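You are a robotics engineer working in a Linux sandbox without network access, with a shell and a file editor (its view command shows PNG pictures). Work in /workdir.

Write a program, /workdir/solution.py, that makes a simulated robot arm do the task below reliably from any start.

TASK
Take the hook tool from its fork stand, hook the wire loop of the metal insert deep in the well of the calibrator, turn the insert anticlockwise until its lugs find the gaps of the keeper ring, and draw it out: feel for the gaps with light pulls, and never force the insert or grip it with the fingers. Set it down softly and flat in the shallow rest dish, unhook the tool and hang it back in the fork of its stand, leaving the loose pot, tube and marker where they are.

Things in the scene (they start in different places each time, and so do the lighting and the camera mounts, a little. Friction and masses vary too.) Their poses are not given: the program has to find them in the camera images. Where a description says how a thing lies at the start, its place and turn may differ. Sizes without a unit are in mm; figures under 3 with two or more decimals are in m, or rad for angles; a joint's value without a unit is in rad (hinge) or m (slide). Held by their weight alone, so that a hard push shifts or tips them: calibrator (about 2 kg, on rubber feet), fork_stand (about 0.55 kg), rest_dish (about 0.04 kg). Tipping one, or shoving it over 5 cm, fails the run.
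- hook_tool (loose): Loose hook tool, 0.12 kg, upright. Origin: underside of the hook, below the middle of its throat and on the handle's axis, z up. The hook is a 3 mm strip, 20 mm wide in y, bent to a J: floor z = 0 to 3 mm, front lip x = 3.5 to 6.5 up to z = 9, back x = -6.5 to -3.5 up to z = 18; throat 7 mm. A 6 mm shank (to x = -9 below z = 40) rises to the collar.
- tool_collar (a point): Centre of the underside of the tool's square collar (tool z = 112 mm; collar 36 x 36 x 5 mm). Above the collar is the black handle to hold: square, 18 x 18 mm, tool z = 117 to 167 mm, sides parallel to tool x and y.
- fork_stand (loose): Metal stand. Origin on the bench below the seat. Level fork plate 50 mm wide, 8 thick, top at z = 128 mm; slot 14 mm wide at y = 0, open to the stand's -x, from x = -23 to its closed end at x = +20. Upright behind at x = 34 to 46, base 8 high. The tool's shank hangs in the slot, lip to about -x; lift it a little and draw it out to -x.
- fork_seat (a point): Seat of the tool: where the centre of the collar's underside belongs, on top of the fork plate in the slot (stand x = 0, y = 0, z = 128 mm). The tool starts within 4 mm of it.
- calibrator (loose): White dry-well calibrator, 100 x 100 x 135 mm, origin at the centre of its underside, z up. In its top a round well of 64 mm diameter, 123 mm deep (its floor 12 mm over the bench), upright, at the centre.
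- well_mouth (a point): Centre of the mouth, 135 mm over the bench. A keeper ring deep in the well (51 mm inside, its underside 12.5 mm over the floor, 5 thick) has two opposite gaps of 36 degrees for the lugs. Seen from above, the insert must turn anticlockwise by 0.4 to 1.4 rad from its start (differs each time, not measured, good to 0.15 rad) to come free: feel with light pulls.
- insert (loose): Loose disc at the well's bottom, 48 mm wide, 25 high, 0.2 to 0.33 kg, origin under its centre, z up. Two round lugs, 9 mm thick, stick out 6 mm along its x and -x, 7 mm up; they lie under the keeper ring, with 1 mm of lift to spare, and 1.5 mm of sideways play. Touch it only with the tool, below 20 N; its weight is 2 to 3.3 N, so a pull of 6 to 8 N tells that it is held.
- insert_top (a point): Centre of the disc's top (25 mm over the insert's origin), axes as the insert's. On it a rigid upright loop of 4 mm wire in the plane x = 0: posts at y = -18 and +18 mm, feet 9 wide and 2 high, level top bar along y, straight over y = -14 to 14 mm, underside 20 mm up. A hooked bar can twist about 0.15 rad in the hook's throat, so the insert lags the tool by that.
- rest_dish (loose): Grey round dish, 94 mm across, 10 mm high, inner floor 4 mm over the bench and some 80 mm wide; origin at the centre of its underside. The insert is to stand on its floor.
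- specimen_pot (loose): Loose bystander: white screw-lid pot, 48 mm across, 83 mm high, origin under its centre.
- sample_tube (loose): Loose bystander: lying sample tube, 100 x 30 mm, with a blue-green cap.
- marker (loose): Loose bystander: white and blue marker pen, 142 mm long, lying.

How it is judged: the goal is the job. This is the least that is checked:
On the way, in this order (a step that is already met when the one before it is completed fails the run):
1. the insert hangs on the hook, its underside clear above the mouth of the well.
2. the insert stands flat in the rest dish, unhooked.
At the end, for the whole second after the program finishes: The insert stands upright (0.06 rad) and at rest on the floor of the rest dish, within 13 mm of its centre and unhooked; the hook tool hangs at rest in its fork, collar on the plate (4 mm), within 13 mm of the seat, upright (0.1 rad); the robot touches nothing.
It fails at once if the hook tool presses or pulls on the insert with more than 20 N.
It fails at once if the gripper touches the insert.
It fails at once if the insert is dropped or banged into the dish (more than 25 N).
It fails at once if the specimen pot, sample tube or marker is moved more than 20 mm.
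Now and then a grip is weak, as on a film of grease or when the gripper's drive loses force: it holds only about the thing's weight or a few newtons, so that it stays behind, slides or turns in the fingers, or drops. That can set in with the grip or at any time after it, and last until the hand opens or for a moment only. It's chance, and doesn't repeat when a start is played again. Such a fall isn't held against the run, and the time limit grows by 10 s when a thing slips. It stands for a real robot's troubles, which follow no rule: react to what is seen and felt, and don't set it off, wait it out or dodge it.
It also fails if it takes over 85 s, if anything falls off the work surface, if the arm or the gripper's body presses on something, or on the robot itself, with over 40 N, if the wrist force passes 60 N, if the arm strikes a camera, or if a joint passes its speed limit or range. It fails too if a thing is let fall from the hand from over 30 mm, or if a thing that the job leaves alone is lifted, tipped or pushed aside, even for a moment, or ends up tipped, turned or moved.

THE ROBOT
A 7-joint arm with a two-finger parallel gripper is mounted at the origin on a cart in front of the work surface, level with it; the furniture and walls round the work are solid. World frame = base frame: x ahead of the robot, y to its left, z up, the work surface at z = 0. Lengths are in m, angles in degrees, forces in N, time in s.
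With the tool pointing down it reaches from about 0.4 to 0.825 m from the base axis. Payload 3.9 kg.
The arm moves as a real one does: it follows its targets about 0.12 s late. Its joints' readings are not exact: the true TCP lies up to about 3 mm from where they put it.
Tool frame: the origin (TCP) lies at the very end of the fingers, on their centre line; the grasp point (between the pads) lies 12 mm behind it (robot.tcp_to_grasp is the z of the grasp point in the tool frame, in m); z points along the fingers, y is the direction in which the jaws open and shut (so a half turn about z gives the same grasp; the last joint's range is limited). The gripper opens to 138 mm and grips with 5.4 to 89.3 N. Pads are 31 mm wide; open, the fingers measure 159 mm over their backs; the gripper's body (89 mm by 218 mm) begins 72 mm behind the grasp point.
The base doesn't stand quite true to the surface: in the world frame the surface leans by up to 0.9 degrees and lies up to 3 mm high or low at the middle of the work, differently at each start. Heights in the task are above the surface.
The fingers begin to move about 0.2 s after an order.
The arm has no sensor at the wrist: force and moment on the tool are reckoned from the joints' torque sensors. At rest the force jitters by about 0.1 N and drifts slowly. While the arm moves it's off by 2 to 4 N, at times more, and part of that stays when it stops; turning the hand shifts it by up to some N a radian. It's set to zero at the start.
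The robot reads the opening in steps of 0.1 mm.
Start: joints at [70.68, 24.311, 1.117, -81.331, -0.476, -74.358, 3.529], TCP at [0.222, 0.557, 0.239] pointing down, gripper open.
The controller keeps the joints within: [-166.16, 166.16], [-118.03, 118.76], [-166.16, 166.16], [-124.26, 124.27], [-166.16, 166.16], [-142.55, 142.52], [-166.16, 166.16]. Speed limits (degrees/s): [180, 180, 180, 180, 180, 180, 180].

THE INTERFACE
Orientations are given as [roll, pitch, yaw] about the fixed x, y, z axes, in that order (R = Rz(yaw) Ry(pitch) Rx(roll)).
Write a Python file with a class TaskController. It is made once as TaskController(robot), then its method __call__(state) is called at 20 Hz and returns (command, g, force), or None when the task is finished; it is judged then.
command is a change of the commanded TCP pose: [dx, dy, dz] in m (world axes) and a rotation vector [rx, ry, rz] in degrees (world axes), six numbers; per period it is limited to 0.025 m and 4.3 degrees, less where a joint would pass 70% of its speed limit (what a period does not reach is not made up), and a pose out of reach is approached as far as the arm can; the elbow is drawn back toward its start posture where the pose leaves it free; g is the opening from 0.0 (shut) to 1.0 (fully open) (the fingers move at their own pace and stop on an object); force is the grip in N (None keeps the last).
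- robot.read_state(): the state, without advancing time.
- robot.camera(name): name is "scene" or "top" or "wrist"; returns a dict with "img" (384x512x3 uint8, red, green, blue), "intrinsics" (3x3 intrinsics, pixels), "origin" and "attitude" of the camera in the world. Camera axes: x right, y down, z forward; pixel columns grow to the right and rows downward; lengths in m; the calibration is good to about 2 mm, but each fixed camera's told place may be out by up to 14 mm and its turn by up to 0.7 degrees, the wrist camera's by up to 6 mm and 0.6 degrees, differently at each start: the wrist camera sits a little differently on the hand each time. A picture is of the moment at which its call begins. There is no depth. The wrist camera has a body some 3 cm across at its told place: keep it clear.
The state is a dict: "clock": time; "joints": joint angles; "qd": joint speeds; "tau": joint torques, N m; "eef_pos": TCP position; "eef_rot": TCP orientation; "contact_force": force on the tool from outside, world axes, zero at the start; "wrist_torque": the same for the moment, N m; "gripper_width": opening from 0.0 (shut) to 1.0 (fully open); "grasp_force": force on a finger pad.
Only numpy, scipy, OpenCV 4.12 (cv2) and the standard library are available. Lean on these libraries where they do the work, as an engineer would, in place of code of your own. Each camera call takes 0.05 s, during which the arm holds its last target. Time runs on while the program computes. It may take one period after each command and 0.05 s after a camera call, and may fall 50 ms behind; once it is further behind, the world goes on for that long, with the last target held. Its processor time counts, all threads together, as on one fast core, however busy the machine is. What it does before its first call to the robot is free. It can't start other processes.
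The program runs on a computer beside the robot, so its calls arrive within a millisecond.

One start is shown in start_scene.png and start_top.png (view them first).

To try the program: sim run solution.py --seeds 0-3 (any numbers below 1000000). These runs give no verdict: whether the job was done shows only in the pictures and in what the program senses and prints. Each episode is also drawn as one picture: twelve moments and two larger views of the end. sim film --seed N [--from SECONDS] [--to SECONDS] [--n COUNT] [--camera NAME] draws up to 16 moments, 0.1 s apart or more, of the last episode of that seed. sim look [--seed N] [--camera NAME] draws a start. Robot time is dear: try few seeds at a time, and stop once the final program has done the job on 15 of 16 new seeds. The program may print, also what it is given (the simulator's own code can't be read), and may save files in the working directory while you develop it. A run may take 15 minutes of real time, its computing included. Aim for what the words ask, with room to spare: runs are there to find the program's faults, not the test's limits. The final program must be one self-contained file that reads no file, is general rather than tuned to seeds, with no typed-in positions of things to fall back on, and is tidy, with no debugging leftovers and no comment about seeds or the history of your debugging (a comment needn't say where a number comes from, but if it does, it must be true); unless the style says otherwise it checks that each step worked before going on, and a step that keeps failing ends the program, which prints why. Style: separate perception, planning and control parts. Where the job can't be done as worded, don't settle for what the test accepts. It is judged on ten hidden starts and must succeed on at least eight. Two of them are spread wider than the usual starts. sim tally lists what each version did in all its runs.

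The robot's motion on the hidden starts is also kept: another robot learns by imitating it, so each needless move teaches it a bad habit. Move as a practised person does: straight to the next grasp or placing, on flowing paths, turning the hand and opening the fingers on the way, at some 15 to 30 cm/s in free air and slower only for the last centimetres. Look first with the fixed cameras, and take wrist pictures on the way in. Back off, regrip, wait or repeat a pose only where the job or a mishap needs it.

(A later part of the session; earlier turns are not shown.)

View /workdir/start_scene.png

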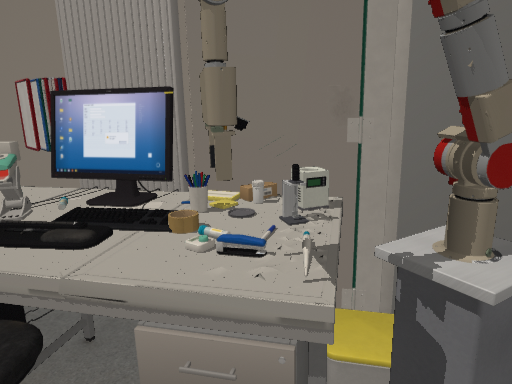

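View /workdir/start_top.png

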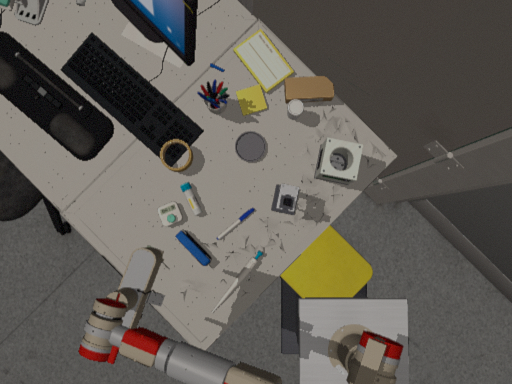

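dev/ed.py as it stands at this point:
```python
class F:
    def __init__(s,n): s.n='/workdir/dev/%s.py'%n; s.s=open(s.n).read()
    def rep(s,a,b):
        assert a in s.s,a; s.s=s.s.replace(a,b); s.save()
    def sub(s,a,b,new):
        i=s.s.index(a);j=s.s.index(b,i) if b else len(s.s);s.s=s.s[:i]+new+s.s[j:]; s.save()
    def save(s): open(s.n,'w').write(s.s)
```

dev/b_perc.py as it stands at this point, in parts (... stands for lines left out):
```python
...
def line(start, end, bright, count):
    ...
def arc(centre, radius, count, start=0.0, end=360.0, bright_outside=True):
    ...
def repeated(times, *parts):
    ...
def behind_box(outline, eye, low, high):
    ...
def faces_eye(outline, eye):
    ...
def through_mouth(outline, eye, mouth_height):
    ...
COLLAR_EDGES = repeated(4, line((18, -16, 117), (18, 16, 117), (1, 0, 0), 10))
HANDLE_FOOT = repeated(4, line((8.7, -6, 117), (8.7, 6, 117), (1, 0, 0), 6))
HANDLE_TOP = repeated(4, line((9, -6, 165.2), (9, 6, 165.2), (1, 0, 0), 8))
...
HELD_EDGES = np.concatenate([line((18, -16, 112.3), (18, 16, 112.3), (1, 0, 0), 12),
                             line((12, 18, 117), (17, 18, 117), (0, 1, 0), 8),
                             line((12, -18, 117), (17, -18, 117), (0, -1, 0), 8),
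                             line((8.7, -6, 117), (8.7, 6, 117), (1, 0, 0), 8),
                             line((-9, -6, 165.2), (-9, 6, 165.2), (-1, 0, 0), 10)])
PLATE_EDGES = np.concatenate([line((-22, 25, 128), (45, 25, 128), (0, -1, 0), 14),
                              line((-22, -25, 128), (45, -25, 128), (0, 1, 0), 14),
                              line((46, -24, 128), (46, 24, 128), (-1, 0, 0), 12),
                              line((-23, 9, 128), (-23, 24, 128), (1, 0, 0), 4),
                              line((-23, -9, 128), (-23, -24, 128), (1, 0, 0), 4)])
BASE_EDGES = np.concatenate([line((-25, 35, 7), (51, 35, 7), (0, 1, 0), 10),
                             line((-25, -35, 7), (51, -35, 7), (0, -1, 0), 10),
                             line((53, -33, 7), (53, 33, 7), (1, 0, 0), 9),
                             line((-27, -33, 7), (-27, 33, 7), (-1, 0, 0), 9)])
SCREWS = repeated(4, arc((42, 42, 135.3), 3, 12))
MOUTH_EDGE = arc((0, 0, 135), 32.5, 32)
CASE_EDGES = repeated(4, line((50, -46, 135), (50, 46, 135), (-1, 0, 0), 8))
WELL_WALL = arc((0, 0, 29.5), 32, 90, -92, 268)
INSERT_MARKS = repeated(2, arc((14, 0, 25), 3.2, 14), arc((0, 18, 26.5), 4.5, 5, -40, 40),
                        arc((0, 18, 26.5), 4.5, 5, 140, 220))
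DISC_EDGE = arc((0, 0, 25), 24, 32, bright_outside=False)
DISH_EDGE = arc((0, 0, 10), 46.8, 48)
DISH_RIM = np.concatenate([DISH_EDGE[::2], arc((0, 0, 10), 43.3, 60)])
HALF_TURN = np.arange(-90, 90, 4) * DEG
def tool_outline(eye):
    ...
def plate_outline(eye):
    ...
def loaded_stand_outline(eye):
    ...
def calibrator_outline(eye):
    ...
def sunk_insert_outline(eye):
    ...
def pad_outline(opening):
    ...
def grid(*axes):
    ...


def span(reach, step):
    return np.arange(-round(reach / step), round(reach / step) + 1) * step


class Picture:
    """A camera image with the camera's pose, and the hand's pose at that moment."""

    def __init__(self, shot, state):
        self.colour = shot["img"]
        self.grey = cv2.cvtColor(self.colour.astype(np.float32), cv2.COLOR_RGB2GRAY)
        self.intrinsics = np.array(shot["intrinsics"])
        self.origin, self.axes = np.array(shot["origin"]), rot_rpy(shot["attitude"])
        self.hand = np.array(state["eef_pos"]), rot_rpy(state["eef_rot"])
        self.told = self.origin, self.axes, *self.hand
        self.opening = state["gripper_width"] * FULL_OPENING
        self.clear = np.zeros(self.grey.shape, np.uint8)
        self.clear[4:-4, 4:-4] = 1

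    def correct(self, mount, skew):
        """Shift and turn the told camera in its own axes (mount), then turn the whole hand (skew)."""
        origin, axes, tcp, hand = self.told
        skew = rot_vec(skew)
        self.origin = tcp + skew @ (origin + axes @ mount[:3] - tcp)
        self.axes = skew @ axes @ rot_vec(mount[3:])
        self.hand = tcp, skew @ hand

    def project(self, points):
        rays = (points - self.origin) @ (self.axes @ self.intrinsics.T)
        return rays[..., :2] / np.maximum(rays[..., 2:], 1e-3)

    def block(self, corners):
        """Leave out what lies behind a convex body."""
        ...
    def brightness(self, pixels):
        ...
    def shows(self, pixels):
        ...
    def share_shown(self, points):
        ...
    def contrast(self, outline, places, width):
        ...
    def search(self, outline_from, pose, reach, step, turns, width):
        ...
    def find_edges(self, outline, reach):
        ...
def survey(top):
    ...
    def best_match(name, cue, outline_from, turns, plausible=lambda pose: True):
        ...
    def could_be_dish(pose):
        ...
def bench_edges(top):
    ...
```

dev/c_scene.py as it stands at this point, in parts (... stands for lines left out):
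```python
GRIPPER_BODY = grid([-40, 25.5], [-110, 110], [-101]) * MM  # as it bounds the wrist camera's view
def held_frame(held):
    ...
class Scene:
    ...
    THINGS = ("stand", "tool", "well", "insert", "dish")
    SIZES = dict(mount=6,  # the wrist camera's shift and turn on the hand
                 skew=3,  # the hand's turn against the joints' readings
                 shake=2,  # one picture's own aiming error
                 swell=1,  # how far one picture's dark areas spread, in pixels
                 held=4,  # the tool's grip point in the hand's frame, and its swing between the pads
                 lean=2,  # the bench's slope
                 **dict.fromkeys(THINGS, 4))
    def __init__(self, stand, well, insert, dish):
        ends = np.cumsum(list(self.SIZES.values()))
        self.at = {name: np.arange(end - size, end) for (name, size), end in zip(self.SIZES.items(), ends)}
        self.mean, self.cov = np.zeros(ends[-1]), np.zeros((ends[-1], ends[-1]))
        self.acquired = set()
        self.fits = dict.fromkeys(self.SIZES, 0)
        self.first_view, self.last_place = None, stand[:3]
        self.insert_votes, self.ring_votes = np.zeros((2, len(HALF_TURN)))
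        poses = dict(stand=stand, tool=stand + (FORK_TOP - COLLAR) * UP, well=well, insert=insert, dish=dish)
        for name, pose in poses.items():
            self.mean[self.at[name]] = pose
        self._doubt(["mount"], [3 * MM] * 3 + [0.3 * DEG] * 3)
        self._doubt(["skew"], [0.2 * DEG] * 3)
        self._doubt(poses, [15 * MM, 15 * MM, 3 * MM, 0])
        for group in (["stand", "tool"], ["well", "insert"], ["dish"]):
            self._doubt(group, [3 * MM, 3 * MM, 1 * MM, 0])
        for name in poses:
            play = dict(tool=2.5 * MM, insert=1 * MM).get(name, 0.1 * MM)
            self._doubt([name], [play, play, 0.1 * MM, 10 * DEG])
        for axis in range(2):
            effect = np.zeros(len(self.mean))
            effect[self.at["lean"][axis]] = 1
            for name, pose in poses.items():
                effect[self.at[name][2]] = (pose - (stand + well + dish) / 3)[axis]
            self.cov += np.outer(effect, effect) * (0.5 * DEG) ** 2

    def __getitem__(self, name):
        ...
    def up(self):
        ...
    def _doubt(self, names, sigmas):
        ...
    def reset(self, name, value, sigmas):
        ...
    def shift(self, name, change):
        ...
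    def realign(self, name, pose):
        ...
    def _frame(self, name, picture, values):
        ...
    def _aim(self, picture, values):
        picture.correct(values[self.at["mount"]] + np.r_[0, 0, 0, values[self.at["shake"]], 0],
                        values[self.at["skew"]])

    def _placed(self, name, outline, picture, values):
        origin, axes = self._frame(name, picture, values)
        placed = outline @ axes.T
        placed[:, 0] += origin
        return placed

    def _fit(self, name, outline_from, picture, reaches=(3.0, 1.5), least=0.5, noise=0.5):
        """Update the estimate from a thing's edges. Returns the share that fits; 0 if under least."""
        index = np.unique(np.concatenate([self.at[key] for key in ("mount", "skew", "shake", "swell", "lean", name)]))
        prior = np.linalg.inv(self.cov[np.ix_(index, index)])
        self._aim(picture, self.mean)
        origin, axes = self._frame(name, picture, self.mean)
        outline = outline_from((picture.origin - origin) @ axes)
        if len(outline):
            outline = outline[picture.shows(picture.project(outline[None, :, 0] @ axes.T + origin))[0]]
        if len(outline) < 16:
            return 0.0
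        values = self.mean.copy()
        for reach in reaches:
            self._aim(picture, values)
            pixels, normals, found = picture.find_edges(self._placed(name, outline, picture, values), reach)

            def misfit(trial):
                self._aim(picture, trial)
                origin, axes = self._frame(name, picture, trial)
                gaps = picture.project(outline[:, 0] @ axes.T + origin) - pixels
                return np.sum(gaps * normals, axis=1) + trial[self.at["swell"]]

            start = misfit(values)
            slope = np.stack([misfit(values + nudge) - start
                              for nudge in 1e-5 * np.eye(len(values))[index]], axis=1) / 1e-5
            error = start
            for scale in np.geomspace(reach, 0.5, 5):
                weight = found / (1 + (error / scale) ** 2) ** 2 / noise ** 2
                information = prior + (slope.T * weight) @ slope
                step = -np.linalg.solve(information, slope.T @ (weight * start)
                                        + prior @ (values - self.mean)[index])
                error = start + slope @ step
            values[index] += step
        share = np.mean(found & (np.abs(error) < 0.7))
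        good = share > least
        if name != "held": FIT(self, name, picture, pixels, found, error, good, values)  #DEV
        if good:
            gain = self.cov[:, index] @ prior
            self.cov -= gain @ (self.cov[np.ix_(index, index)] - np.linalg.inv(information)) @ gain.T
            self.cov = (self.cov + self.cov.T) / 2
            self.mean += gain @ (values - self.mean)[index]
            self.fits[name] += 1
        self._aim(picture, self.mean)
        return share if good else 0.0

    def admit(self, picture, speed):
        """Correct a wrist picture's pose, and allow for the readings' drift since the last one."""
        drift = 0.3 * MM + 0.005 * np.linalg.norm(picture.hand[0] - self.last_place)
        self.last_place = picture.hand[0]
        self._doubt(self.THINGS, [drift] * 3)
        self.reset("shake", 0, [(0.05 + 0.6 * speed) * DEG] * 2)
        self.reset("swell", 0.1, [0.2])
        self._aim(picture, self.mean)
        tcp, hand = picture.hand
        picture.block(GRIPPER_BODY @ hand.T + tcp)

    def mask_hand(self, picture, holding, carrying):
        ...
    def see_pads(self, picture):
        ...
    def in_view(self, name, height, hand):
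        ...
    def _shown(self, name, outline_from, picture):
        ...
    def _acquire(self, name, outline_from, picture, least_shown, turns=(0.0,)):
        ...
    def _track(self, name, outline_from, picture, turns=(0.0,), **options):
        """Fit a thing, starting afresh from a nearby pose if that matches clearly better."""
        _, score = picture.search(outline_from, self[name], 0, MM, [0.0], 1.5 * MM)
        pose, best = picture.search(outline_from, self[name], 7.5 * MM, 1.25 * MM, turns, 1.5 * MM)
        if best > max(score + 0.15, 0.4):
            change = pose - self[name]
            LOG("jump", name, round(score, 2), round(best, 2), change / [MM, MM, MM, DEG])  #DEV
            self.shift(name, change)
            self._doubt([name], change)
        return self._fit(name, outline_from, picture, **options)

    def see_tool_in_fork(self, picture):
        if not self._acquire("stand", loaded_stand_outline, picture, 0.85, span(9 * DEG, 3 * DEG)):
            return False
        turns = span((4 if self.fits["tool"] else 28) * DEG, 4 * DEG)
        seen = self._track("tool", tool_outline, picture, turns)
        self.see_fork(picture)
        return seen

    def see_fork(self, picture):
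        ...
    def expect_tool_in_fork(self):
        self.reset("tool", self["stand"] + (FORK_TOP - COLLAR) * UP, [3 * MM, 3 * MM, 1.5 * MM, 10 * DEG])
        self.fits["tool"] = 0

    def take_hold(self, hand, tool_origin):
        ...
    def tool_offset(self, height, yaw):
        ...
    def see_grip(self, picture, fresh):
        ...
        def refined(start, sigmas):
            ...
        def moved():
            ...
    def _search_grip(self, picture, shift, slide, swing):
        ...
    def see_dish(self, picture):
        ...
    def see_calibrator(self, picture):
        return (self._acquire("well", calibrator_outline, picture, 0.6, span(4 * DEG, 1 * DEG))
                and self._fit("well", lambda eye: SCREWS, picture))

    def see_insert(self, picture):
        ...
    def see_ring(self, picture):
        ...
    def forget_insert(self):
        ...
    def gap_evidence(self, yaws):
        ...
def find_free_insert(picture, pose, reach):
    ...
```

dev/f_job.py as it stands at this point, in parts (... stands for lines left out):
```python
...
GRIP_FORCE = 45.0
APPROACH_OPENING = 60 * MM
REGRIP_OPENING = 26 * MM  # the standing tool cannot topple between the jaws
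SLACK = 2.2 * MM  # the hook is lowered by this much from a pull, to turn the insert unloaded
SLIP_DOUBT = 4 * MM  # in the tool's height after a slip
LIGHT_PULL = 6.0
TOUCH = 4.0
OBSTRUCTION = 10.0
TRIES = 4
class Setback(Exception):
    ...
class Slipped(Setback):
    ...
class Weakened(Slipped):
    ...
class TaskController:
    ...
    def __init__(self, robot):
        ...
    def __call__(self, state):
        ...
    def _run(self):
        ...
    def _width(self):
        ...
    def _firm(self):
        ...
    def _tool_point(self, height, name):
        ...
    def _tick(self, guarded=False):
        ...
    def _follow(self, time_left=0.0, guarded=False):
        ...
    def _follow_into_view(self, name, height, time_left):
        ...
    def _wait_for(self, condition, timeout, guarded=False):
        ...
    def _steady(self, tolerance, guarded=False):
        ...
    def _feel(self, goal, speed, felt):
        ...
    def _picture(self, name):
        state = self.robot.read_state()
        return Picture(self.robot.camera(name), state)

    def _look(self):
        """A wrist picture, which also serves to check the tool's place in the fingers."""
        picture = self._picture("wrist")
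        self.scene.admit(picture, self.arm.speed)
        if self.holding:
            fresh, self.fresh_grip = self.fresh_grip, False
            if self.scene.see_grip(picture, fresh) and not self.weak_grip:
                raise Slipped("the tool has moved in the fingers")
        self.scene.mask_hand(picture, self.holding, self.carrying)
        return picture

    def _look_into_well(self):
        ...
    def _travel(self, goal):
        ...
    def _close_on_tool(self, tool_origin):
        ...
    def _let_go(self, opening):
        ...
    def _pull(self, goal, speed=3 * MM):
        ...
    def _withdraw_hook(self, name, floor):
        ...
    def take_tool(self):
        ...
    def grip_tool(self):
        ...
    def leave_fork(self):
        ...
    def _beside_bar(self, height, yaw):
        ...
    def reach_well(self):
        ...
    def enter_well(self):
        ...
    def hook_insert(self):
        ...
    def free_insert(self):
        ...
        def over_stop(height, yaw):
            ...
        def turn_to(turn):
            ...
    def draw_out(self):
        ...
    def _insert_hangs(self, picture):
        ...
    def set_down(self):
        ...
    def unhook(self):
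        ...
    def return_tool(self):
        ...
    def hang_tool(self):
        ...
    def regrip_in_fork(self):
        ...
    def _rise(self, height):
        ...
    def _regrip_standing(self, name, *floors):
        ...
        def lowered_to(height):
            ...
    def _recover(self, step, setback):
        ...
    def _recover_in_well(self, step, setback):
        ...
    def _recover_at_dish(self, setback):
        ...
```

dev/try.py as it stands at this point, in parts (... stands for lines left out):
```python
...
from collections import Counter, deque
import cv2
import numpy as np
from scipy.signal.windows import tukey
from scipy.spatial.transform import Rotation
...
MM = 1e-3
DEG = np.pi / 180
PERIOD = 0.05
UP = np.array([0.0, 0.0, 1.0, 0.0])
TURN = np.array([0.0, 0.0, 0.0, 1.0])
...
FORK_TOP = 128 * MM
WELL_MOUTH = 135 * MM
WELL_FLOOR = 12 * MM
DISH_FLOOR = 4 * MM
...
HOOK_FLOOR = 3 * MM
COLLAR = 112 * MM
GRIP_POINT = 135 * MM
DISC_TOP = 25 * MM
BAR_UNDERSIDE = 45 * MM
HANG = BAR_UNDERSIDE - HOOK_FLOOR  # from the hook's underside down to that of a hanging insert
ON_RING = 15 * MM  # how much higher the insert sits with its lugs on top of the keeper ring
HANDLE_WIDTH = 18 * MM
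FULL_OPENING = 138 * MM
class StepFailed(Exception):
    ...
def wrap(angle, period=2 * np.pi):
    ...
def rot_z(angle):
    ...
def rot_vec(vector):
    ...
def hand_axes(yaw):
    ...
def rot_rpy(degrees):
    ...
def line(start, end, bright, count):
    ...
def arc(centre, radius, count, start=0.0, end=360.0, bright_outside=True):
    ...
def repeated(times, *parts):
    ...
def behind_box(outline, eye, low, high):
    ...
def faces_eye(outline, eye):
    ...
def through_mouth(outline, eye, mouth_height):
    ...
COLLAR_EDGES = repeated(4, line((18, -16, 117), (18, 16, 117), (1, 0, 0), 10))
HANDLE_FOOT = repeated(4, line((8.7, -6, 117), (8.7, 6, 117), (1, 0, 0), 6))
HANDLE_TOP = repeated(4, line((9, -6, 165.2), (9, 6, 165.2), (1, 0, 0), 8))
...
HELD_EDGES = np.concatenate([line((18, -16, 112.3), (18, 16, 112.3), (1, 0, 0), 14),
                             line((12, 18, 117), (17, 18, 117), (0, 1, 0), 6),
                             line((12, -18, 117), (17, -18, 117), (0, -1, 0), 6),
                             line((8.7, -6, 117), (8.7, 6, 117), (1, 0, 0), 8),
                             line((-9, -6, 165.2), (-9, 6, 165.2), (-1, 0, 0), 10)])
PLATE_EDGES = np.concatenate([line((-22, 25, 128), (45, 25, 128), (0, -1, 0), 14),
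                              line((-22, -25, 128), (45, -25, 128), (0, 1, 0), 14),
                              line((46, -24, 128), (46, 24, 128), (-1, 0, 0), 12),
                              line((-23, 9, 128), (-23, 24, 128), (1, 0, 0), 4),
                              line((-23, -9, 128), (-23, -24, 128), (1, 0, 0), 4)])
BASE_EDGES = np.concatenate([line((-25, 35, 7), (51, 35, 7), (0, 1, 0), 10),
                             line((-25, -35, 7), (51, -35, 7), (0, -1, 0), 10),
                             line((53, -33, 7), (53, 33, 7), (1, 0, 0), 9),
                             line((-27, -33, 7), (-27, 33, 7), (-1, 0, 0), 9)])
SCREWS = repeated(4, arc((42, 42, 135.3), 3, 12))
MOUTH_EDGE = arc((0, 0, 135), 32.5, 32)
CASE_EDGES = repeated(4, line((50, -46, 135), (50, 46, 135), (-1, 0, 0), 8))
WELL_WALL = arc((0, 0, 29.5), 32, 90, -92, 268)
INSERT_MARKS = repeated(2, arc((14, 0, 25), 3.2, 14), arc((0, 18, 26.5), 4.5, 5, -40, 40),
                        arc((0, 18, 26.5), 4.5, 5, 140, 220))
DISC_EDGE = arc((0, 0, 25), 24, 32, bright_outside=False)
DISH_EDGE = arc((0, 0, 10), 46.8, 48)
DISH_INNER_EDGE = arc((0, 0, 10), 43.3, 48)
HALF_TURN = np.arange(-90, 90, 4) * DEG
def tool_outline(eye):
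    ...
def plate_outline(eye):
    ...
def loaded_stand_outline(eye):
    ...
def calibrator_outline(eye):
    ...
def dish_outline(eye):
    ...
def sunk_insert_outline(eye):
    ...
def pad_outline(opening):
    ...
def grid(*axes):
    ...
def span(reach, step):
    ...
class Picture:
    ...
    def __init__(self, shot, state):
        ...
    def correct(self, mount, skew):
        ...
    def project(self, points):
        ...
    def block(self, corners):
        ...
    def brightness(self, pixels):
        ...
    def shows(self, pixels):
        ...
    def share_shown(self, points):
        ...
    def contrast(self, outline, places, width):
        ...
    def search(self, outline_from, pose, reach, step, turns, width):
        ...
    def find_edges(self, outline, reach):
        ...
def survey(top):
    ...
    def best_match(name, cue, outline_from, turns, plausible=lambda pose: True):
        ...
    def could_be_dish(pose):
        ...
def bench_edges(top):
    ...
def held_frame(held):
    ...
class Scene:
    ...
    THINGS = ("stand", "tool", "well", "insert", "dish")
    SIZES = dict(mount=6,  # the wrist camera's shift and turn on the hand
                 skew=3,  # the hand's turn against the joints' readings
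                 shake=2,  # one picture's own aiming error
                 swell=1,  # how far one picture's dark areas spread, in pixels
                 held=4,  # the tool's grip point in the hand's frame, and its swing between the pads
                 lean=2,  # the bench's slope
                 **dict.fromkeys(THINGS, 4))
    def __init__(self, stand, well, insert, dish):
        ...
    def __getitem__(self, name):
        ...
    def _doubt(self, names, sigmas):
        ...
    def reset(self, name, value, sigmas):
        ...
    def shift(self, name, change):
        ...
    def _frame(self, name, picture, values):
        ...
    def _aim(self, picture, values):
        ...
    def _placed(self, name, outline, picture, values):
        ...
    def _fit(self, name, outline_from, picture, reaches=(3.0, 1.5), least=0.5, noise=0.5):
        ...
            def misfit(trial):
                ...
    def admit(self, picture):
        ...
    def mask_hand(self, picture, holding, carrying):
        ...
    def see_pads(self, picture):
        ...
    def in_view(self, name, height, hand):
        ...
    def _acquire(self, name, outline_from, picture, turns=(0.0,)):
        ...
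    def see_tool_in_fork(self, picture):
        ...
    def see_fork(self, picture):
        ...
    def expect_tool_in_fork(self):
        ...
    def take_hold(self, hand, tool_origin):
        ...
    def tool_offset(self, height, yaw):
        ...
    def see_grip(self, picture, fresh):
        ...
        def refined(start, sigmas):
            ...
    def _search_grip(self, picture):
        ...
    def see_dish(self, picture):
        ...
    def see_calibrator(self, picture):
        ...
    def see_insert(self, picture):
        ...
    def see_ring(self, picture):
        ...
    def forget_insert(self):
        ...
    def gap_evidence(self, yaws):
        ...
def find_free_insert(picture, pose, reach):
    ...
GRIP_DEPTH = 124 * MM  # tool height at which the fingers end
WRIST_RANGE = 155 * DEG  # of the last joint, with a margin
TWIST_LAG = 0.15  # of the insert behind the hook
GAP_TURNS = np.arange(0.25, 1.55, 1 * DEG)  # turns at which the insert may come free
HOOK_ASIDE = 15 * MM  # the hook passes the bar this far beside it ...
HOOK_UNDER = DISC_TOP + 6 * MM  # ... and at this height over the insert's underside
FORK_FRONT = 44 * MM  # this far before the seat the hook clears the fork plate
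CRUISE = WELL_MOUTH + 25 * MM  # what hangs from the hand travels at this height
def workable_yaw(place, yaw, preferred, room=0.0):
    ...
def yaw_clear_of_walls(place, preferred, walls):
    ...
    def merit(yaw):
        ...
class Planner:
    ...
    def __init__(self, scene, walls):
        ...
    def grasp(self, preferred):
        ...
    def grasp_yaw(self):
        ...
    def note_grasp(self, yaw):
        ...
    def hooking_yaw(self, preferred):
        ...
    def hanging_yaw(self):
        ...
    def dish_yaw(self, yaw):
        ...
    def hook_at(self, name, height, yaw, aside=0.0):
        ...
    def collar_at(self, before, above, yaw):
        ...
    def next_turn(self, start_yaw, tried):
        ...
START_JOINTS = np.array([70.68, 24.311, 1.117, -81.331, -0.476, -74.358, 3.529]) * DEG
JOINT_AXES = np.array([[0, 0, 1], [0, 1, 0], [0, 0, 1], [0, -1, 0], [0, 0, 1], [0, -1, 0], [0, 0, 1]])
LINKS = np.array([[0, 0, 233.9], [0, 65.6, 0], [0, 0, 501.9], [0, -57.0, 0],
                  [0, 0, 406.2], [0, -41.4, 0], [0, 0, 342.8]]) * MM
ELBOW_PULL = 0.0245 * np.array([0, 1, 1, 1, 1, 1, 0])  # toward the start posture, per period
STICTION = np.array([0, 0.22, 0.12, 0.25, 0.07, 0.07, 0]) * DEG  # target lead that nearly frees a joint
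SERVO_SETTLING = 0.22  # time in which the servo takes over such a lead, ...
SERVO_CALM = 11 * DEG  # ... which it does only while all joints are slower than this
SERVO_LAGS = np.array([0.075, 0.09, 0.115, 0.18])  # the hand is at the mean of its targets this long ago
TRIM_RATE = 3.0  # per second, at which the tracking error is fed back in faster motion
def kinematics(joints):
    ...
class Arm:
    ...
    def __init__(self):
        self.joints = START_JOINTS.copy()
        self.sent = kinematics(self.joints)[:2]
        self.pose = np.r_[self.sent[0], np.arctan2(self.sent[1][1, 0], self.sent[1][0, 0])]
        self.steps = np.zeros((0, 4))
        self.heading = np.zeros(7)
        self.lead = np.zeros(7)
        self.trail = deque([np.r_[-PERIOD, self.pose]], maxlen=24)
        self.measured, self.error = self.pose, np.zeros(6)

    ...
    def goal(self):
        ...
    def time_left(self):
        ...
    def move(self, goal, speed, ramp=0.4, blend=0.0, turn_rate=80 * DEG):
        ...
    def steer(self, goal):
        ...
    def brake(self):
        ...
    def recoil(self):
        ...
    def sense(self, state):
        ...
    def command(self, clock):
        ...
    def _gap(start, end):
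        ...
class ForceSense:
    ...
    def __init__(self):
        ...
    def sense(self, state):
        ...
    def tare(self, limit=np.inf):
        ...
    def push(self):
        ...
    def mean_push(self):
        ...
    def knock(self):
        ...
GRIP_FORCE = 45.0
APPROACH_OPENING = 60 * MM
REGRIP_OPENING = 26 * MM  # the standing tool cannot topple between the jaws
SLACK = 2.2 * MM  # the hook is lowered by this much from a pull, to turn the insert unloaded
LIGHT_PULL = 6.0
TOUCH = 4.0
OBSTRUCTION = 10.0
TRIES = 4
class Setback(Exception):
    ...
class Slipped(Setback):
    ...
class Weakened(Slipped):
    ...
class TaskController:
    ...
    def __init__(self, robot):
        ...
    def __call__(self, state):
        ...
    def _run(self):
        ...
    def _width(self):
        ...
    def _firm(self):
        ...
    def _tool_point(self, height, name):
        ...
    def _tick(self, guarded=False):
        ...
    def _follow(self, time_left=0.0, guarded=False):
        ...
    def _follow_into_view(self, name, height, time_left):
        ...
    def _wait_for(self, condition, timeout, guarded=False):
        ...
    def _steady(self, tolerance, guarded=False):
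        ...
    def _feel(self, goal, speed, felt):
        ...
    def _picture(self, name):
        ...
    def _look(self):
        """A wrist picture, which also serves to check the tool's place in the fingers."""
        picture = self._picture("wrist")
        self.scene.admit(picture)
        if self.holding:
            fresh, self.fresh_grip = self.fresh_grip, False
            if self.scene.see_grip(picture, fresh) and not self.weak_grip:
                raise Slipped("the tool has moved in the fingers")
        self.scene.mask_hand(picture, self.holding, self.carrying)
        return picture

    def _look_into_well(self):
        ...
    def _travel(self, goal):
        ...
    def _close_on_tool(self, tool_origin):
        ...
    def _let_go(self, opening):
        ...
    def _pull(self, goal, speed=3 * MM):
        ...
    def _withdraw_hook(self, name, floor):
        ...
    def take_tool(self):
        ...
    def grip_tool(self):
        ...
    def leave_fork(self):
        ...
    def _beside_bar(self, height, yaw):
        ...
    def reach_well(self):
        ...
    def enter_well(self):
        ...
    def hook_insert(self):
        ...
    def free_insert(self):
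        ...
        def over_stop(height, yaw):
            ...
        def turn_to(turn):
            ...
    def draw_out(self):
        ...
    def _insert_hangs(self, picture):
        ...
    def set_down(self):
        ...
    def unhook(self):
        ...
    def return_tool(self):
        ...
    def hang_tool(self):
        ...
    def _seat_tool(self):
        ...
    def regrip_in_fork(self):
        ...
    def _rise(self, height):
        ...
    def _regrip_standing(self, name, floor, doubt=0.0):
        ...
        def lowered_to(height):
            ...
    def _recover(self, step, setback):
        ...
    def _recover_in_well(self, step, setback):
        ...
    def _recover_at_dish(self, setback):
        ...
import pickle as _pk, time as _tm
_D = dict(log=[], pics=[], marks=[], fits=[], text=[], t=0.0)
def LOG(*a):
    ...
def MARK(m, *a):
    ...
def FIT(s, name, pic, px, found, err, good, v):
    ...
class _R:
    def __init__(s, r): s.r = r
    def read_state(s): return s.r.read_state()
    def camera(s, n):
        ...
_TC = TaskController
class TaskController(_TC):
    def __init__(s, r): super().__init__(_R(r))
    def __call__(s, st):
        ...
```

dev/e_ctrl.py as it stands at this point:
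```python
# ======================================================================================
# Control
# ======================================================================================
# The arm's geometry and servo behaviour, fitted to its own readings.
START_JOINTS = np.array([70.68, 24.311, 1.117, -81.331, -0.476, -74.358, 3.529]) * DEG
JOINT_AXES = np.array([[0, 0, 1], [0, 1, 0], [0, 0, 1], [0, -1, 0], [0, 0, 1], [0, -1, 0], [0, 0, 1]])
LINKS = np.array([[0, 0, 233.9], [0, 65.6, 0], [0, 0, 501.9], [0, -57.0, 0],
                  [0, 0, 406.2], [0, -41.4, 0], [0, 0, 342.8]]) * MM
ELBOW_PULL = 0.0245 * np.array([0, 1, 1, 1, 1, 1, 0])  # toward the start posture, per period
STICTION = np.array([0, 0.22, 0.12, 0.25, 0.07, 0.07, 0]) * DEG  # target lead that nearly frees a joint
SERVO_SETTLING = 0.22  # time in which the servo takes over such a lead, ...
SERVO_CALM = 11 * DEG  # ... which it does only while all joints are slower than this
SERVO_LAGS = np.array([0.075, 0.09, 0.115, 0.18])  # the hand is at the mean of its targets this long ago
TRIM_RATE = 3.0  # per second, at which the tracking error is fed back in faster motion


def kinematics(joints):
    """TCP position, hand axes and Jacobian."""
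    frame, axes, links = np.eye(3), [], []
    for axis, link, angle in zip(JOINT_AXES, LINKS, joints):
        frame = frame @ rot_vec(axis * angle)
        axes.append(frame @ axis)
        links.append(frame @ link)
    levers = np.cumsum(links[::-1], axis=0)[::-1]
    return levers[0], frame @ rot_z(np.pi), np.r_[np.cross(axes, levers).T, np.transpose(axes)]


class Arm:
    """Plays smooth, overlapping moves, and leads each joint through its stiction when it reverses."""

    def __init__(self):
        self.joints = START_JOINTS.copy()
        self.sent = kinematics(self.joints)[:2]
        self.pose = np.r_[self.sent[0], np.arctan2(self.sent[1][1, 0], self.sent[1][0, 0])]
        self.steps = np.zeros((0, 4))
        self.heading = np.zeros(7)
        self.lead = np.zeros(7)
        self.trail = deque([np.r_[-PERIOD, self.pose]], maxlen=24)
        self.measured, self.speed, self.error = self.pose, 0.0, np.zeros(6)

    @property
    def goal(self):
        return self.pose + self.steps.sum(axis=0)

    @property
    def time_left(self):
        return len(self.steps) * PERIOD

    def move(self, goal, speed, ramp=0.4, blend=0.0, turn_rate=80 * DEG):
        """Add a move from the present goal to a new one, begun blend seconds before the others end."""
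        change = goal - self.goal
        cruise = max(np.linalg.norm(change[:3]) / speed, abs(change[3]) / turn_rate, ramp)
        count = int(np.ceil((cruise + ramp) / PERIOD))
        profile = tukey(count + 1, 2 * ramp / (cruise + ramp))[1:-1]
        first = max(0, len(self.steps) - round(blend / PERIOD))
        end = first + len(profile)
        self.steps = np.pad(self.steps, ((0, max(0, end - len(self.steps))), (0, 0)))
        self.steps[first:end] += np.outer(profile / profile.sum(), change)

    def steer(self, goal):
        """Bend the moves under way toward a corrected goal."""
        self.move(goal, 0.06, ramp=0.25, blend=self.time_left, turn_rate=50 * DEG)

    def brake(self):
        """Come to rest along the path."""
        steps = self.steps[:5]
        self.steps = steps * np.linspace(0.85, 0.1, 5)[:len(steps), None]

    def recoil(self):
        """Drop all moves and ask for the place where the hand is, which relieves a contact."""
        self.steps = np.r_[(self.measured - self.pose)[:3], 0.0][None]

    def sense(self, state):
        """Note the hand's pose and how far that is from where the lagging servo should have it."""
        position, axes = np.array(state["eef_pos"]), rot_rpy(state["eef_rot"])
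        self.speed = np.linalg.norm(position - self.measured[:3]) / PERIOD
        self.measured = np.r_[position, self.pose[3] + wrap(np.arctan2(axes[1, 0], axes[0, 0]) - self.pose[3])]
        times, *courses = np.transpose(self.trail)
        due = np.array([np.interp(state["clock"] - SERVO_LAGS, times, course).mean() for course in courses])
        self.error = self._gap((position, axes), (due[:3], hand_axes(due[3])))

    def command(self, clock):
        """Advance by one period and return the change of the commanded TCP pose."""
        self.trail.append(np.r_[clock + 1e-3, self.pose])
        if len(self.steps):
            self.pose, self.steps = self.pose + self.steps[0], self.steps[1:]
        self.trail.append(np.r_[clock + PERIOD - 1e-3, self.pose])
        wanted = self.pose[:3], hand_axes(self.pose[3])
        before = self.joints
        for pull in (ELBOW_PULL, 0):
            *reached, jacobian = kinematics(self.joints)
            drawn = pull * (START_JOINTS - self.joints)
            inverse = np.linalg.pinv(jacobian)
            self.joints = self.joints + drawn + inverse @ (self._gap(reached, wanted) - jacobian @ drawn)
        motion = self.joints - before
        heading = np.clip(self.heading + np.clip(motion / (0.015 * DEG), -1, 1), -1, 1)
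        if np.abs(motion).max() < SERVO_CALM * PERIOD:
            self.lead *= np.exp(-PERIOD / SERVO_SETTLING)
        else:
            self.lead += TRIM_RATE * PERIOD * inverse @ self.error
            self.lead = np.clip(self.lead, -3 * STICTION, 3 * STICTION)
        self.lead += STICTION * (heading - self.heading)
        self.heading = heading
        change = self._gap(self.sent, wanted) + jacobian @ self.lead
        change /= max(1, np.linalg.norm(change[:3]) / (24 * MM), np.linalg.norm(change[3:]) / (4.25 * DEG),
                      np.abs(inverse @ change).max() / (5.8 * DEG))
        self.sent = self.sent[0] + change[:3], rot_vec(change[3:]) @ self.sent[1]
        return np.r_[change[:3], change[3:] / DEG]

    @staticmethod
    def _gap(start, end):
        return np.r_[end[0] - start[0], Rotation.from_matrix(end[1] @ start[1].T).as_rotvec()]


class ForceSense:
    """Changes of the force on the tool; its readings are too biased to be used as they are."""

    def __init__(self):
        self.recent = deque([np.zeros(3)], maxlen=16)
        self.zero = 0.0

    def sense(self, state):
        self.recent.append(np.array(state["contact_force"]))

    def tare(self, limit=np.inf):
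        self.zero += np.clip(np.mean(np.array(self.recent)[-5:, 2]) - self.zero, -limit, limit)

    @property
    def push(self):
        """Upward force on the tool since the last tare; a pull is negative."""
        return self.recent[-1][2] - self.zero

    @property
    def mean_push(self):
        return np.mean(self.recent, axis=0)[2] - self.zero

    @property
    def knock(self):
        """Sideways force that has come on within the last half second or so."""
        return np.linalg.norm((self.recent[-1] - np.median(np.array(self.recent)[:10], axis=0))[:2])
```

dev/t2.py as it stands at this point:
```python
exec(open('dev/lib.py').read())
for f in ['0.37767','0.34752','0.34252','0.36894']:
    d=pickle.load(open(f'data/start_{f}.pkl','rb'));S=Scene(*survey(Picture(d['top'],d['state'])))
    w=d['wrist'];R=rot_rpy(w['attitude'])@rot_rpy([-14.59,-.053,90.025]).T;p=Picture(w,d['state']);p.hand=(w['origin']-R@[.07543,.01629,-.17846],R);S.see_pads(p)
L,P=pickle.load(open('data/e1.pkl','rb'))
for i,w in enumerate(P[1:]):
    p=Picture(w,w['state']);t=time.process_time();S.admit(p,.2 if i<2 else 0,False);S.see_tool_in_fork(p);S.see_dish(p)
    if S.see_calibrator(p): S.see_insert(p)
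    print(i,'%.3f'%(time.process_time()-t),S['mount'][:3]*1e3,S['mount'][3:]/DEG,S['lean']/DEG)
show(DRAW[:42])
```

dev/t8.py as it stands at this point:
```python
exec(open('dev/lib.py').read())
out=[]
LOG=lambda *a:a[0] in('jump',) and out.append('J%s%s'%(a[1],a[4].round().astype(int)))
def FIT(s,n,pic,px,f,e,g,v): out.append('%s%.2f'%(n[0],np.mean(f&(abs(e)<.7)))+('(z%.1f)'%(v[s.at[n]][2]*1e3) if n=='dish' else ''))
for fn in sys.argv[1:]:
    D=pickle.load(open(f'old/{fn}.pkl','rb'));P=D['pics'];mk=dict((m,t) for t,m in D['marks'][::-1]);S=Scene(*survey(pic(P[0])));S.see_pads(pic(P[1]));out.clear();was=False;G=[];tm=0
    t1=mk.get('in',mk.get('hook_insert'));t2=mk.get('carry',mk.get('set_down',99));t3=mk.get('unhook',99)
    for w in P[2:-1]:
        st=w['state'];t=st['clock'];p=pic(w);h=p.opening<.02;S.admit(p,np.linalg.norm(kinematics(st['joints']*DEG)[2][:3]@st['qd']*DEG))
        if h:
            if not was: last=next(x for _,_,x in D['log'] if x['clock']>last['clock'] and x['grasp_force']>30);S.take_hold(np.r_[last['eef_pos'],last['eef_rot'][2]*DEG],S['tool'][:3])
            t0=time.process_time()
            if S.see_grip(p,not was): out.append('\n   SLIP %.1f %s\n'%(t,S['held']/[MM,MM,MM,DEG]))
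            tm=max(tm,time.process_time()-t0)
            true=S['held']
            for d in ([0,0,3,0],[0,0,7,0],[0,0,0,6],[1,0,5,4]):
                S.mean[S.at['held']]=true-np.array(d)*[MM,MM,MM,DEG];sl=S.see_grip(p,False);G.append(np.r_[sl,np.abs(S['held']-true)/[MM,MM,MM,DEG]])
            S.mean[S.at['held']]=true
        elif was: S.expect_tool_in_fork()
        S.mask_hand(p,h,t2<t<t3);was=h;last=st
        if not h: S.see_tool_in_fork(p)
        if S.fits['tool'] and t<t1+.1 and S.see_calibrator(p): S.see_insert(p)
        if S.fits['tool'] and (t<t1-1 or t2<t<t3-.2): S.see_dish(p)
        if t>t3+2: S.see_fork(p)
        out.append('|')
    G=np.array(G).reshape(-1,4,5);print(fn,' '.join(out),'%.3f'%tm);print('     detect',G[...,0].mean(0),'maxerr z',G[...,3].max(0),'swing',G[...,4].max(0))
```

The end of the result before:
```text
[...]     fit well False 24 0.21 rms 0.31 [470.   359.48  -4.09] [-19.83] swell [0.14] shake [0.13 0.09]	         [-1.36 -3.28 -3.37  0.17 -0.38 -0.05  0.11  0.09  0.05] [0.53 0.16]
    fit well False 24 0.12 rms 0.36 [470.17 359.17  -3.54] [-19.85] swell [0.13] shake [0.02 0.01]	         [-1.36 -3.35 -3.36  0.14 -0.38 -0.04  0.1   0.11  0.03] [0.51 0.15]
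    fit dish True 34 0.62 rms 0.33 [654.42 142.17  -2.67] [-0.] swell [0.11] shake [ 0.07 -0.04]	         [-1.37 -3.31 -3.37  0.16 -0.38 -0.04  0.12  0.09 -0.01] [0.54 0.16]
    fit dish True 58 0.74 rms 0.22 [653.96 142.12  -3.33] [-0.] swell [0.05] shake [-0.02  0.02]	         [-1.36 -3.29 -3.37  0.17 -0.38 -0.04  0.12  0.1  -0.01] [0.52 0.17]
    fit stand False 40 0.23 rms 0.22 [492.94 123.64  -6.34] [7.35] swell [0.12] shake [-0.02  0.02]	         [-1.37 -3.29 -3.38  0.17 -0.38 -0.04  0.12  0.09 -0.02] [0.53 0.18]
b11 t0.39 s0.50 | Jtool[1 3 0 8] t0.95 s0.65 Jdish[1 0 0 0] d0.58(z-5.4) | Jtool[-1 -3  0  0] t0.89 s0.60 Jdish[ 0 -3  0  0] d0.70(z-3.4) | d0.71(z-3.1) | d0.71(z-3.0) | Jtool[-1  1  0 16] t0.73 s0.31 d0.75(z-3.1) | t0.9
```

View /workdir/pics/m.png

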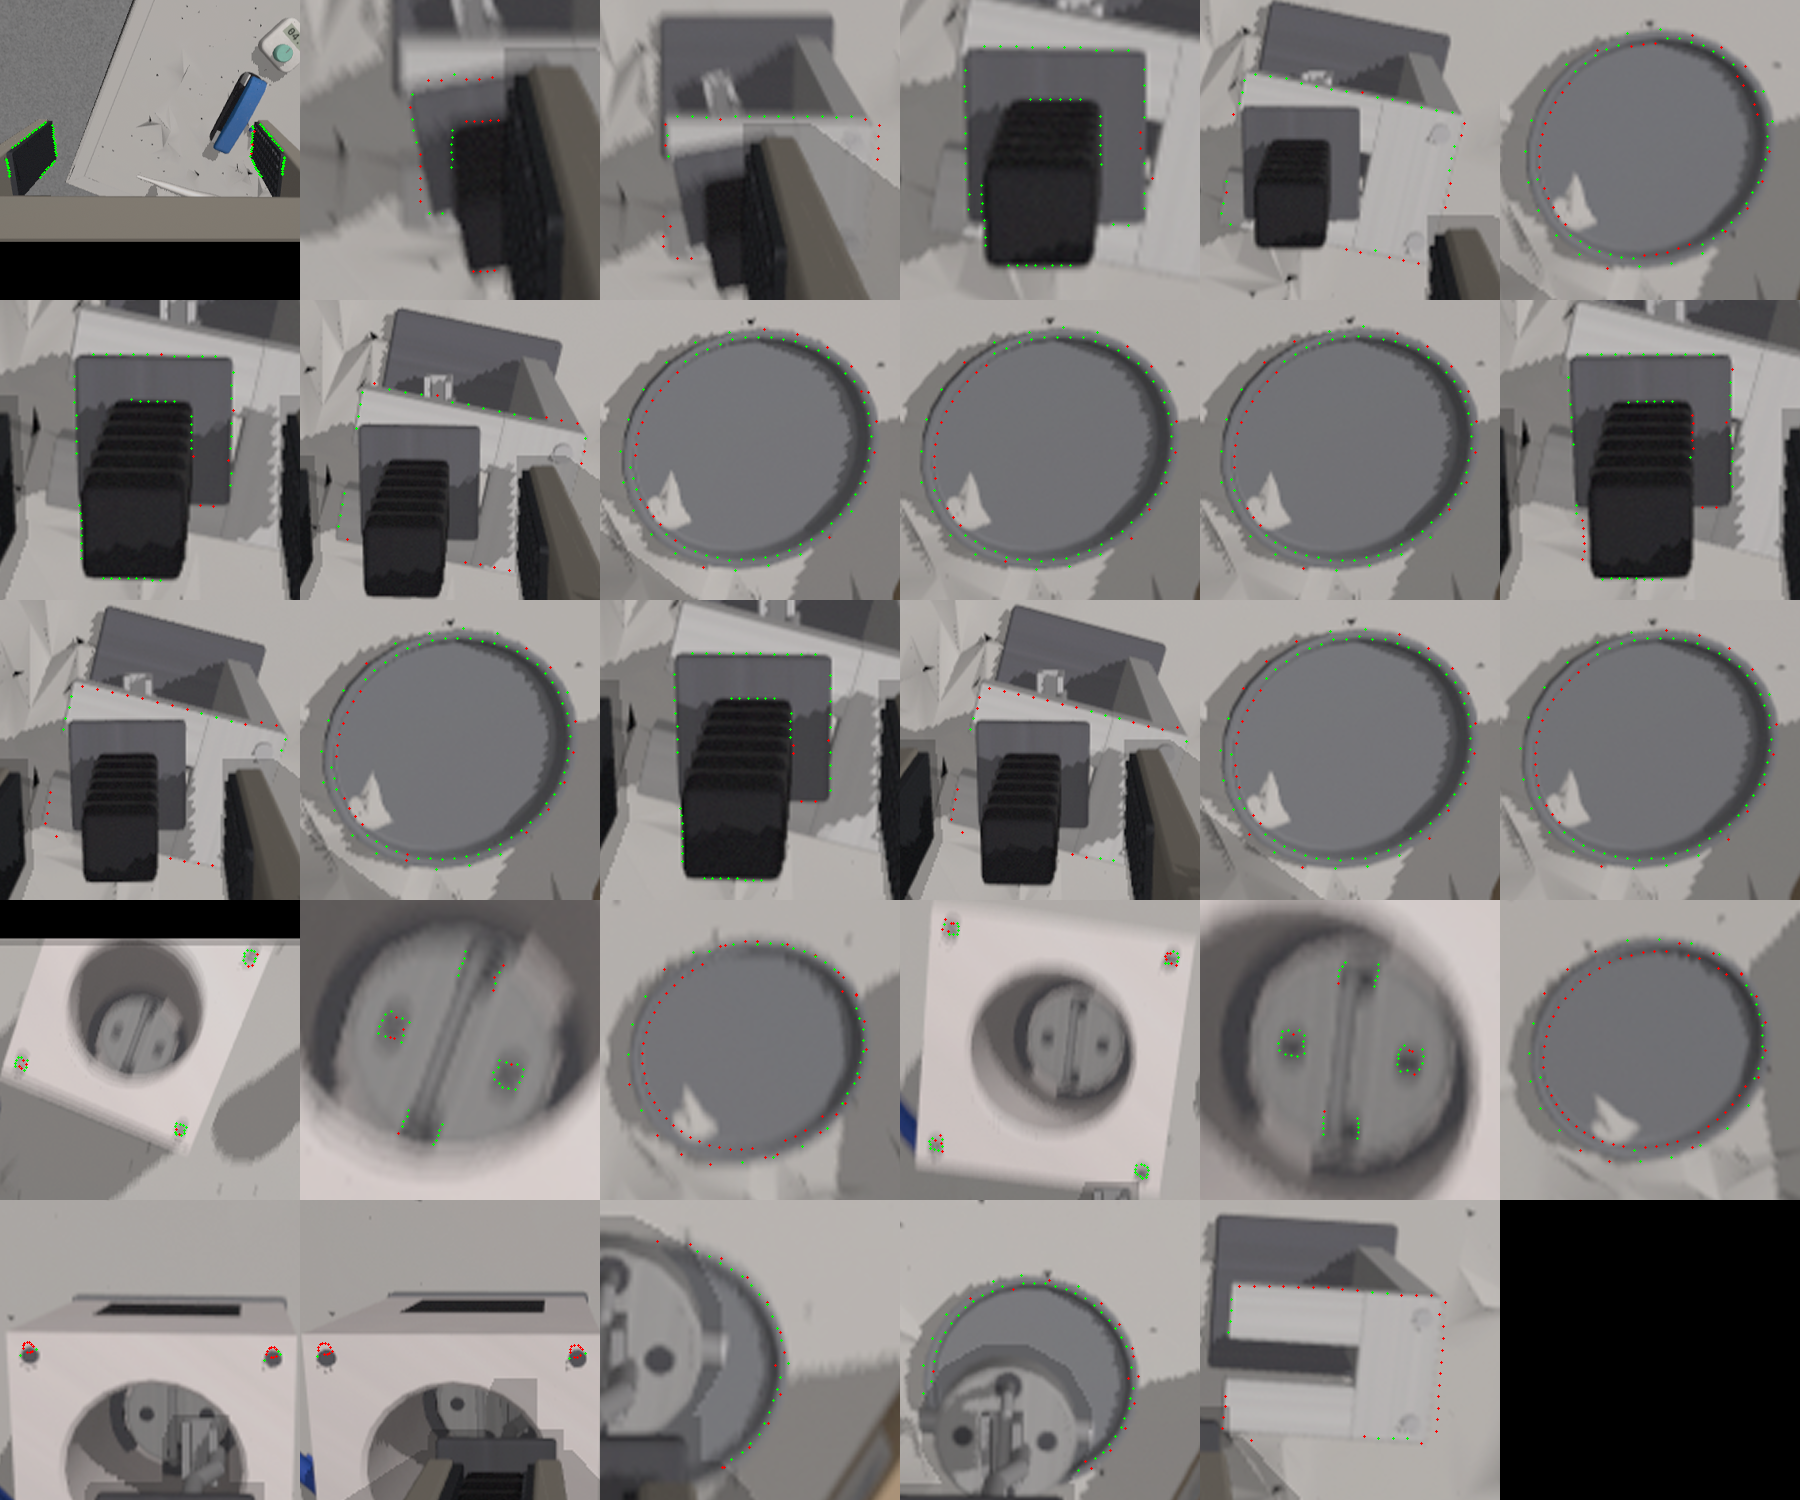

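```bash
cd /workdir/dev; export OMP_NUM_THREADS=1; python3 - <<'E'
from ed import F
b=F('b_perc')
b.rep("shot, state):","shot, state, twist):");b.rep("        self.opening = state","        self.twist = twist\n        self.opening = state");b.rep("hand's pose at","hand's pose and velocity at")
b.sub("    def correct","    def project",'''    def correct(self, mount, skew, age):
        """Shift and turn the told camera in its own axes, turn the whole hand, and go back in time."""
        origin, axes, tcp, hand = self.told
        turn = rot_vec(skew - age * self.twist[3:])
        self.hand = tcp - age * self.twist[:3], turn @ hand
        self.origin = self.hand[0] + turn @ (origin + axes @ mount[:3] - tcp)
        self.axes = turn @ axes @ rot_vec(mount[3:])

''')
c=F('c_scene')
c.rep("                 shake=2,","                 age=1,  # of the middle of an exposure\n                 shake=2,")
c.rep('values[self.at["skew"]])','values[self.at["skew"]], values[self.at["age"]])')
c.rep('''        index = np.unique(np.concatenate([self.at[key] for key in ("mount", "skew", "shake", "swell", "lean", name)]))''','''        involved = "mount", "skew", "age", "shake", "swell", "lean", name
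        index = np.unique(np.concatenate([self.at[key] for key in involved]))''')
c.rep('        self._doubt(poses, [15','        self.reset("age", 0.004, [0.008])\n        self._doubt(poses, [15')
c.rep("picture, speed):","picture):");c.rep("0.6 * speed","0.5 * np.linalg.norm(picture.twist[:3])")
c.rep("least=0.5, noise=0.5):","least=0.5, noise=0.5, guess=None):")
c.rep("        values = self.mean.copy()\n","")
c.rep('''        self._aim(picture, self.mean)
        origin, axes = self._frame(name, picture, self.mean)
        outline = outline_from''','''        values = self.mean.copy()
        if guess is not None:
            values[self.at[name]] = guess
        self._aim(picture, values)
        origin, axes = self._frame(name, picture, values)
        outline = outline_from''')
c.sub("        if best > max(score","    def see_tool_in",'''        if best > max(score + 0.15, 0.5 * self._shown(name, outline_from, picture)):
            LOG("jump", name, round(score, 2), round(best, 2), (pose - self[name]) / [MM, MM, MM, DEG])  #DEV
            self._doubt(["well", "insert"] if name == "well" else [name], (pose - self[name]) / 2)
            options["guess"] = pose
        return self._fit(name, outline_from, picture, **options)

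''')
c.rep('self._fit("well", lambda eye: SCREWS, picture)','self._track("well", lambda eye: SCREWS, picture)')
c.rep('''self.reset("tool", self["stand"] + (FORK_TOP - COLLAR) * UP, [3 * MM, 3 * MM, 1.5 * MM, 10 * DEG])''','''x, y, _, yaw = self["stand"]
        self.reset("tool", [x, y, self["tool"][2], yaw], [3 * MM, 3 * MM, 1.5 * MM, 10 * DEG])''')
j=F('f_job')
j.rep("admit(picture, self.arm.speed)","admit(picture)");j.rep("camera(name), state)","camera(name), state, hand_twist(state))")
e=F('e_ctrl')
e.rep("        self.speed = np.linalg.norm(position - self.measured[:3]) / PERIOD\n","");e.rep("self.measured, self.speed, self.error = self.pose, 0.0,","self.measured, self.error = self.pose,")
e.rep("class Arm:",'''def hand_twist(state):
    return kinematics(np.radians(state["joints"]))[2] @ np.radians(state["qd"])


class Arm:''')
l=F('lib');l.rep("Picture(w,w['state'])","Picture(w,w['state'],hand_twist(w['state']))")
t=F('t8');t.rep("S.admit(p,np.linalg.norm(kinematics(st['joints']*DEG)[2][:3]@st['qd']*DEG))","S.admit(p)");t.rep("'%.3f'%tm","'age',S['age']*1e3")
E
cd ..;  python3 dev/t8.py a1 a4 b3 b5 b6 b7 b8 b9 b10 b11 b12 b13 b14 | grep -v detect | sed 's/(z[^)]*)//g'
```

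```text
a1 | Jtool[0 0 0 8] t0.91 s0.95 w0.89 | t0.91 s0.59 Jdish[ 2 -1  0  0] d0.88 | Jtool[1 0 0 0] t0.84 s0.51 d0.93 | t0.91 s0.52 d0.89 | d0.96 | 
   SLIP 6.5 [-1.1  -0.38 -8.8  -0.09]
 d0.88 | Jdish[0 1 0 0] d0.88 | Jdish[-4  6  0  0] d0.34 | w1.00 i0.97 | w0.92 i0.90 | | | | | Jdish[2 3 0 0] d0.68 | | | s0.44 | age [-0.3]
a4 t0.96 s0.68 | t0.95 s0.88 | t0.97 s0.71 | t0.93 s0.27 | t0.90 s0.21 | | 
   SLIP 6.0 [-0.03 -0.75  0.08  0.37]
 | w1.00 i0.96 | w0.97 i1.00 Jdish[2 0 0 0] d0.89 | w1.00 i1.00 d0.90 | w1.00 | | | | | Jdish[1 1 0 0] d0.78 | | | s0.59 | age [1.52]
b3 Jtool[ -1   0   0 -12] t0.95 s1.00 | t0.85 s0.83 Jdish[2 0 0 0] d0.87 | t0.90 s0.39 Jdish[-1 -1  0  0] d0.85 | t0.95 s0.44 Jdish[-1 -1  0  0] d0.65 | d0.71 | w0.96 i0.85 Jdish[-1  0  0  0] d0.65 | w0.96 i0.94 | w0.83 i1.00 | w0.92 | | | | | d0.42 | d0.47 | | | s0.47 | age [0.24]
b5 | | Jtool[ 0 -1  0 -4] t0.94 s0.93 | t0.94 s0.93 | t0.94 s0.84 | t0.87 s0.75 | t0.67 s0.62 | Jdish[ 1 -3  0  0] d0.83 | d0.77 | w1.00 i0.94 Jdish[-1  6  0  0] d0.30 | w1.00 i0.94 | w1.00 | | | | | | Jdish[1 1 0 0] d0.93 | | | s0.67 | age [2.63]
b6 t0.98 s0.76 Jdish[2 0 0 0] d0.93 | t0.96 s0.59 d0.94 | Jtool[ 1 -1  0 -4] t0.95 s0.59 | t0.95 s0.75 | | w0.98 i0.85 | Jwell[3 0 0 0] w0.96 i1.00 | w1.00 i1.00 | w1.00 i1.00 | | | | | | d0.96 | | | s0.66 | age [1.03]
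b7 t0.89 s0.97 | t0.86 s0.96 Jdish[1 1 0 0] d0.90 | t0.93 s0.32 d0.13 | t0.89 s0.19 | | w1.00 | w1.00 i0.97 | w0.97 i1.00 | w0.96 | | | | | | d0.91 | | | s0.69 | age [1.03]
b8 t0.92 s0.72 | Jtool[1 3 0 0] t0.92 s0.79 Jdish[-1 -1  0  0] d0.31 | t0.81 s0.46 | t0.89 s0.57 | | 
   SLIP 5.8 [ 0.28 -0.62 -8.27  0.33]
 | Jtool[1 4 0 8] t0.47 s0.57 | Jtool[1 4 0 8] t0.47 s0.60 | 
   SLIP 8.7 [  1.78  -0.21 -14.94  -0.65]
 | | | | | | | | | | | | | s0.63 | age [2.11]
b9 t0.85 s0.64 | t0.83 s0.37 Jdish[4 0 0 0] d0.65 | t0.92 s0.15 Jdish[-1 -1  0  0] d0.89 | t0.95 s0.46 d0.90 | d0.87 | w0.98 | w1.00 i0.81 | w0.97 i1.00 | w0.92 | | | | | | d0.82 | | | s0.74 | age [4.38]
b10 t0.89 s0.95 | t0.90 s0.93 | Jtool[ 1 -1  0 -4] t0.87 s0.90 | Jtool[1 0 0 0] t0.84 s0.88 | | w0.86 | w1.00 i0.88 | w0.94 i0.97 | w0.96 i0.94 | | | | | Jdish[-1 -1  0  0] d0.92 | d0.84 | | | s0.91 | age [0.33]
b11 t0.42 s0.50 | Jtool[1 1 0 8] t0.95 s0.70 d0.38 | t0.93 s0.72 d0.73 | d0.70 | d0.73 | Jtool[-1  3  0 16] t0.73 s0.17 d0.79 | t0.91 s0.07 d0.70 | d0.68 | w0.72 i0.83 d0.36 | Jwell[-3  0  0  0] w0.62 i0.81 d0.30 | Jwell[-1  1  0  0] w0.96 i1.00 | w0.96 | | | | | | d0.78 | | | s0.35 | age [12.77]
b12 t0.88 s1.00 Jdish[0 1 0 0] d0.80 | t0.92 s0.61 | t0.84 s0.59 | | | | w0.97 i1.00 d0.58 | w0.94 i0.95 | w1.00 | 
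   SLIP 12.3 [  0.51  -0.61 -10.58   0.19]
 | | | | | Jdish[-1  0  0  0] d0.93 | | | s0.67 | age [1.89]
b13 Jtool[-1 -1  0 -8] t0.93 s0.90 w0.97 i1.00 | t0.90 s0.98 w1.00 | t0.88 s0.66 Jdish[1 0 0 0] d0.94 | t0.91 s0.65 d0.87 | d0.88 | d0.93 | w1.00 Jdish[0 1 0 0] d0.88 | w1.00 i0.97 d0.85 | w0.97 i0.91 | w0.92 i1.00 | | | | | Jdish[1 1 0 0] d0.90 | d0.86 | | | s0.66 | age [0.33]
b14 t0.87 s0.94 | t0.85 s0.90 | t0.87 s0.49 | t0.78 s0.70 | | w0.96 d0.56 | w0.98 i0.90 d0.54 | w0.94 i0.97 | w0.96 i1.00 | | | | | d0.42 | d0.81 | | | s0.77 | age [0.53]
```

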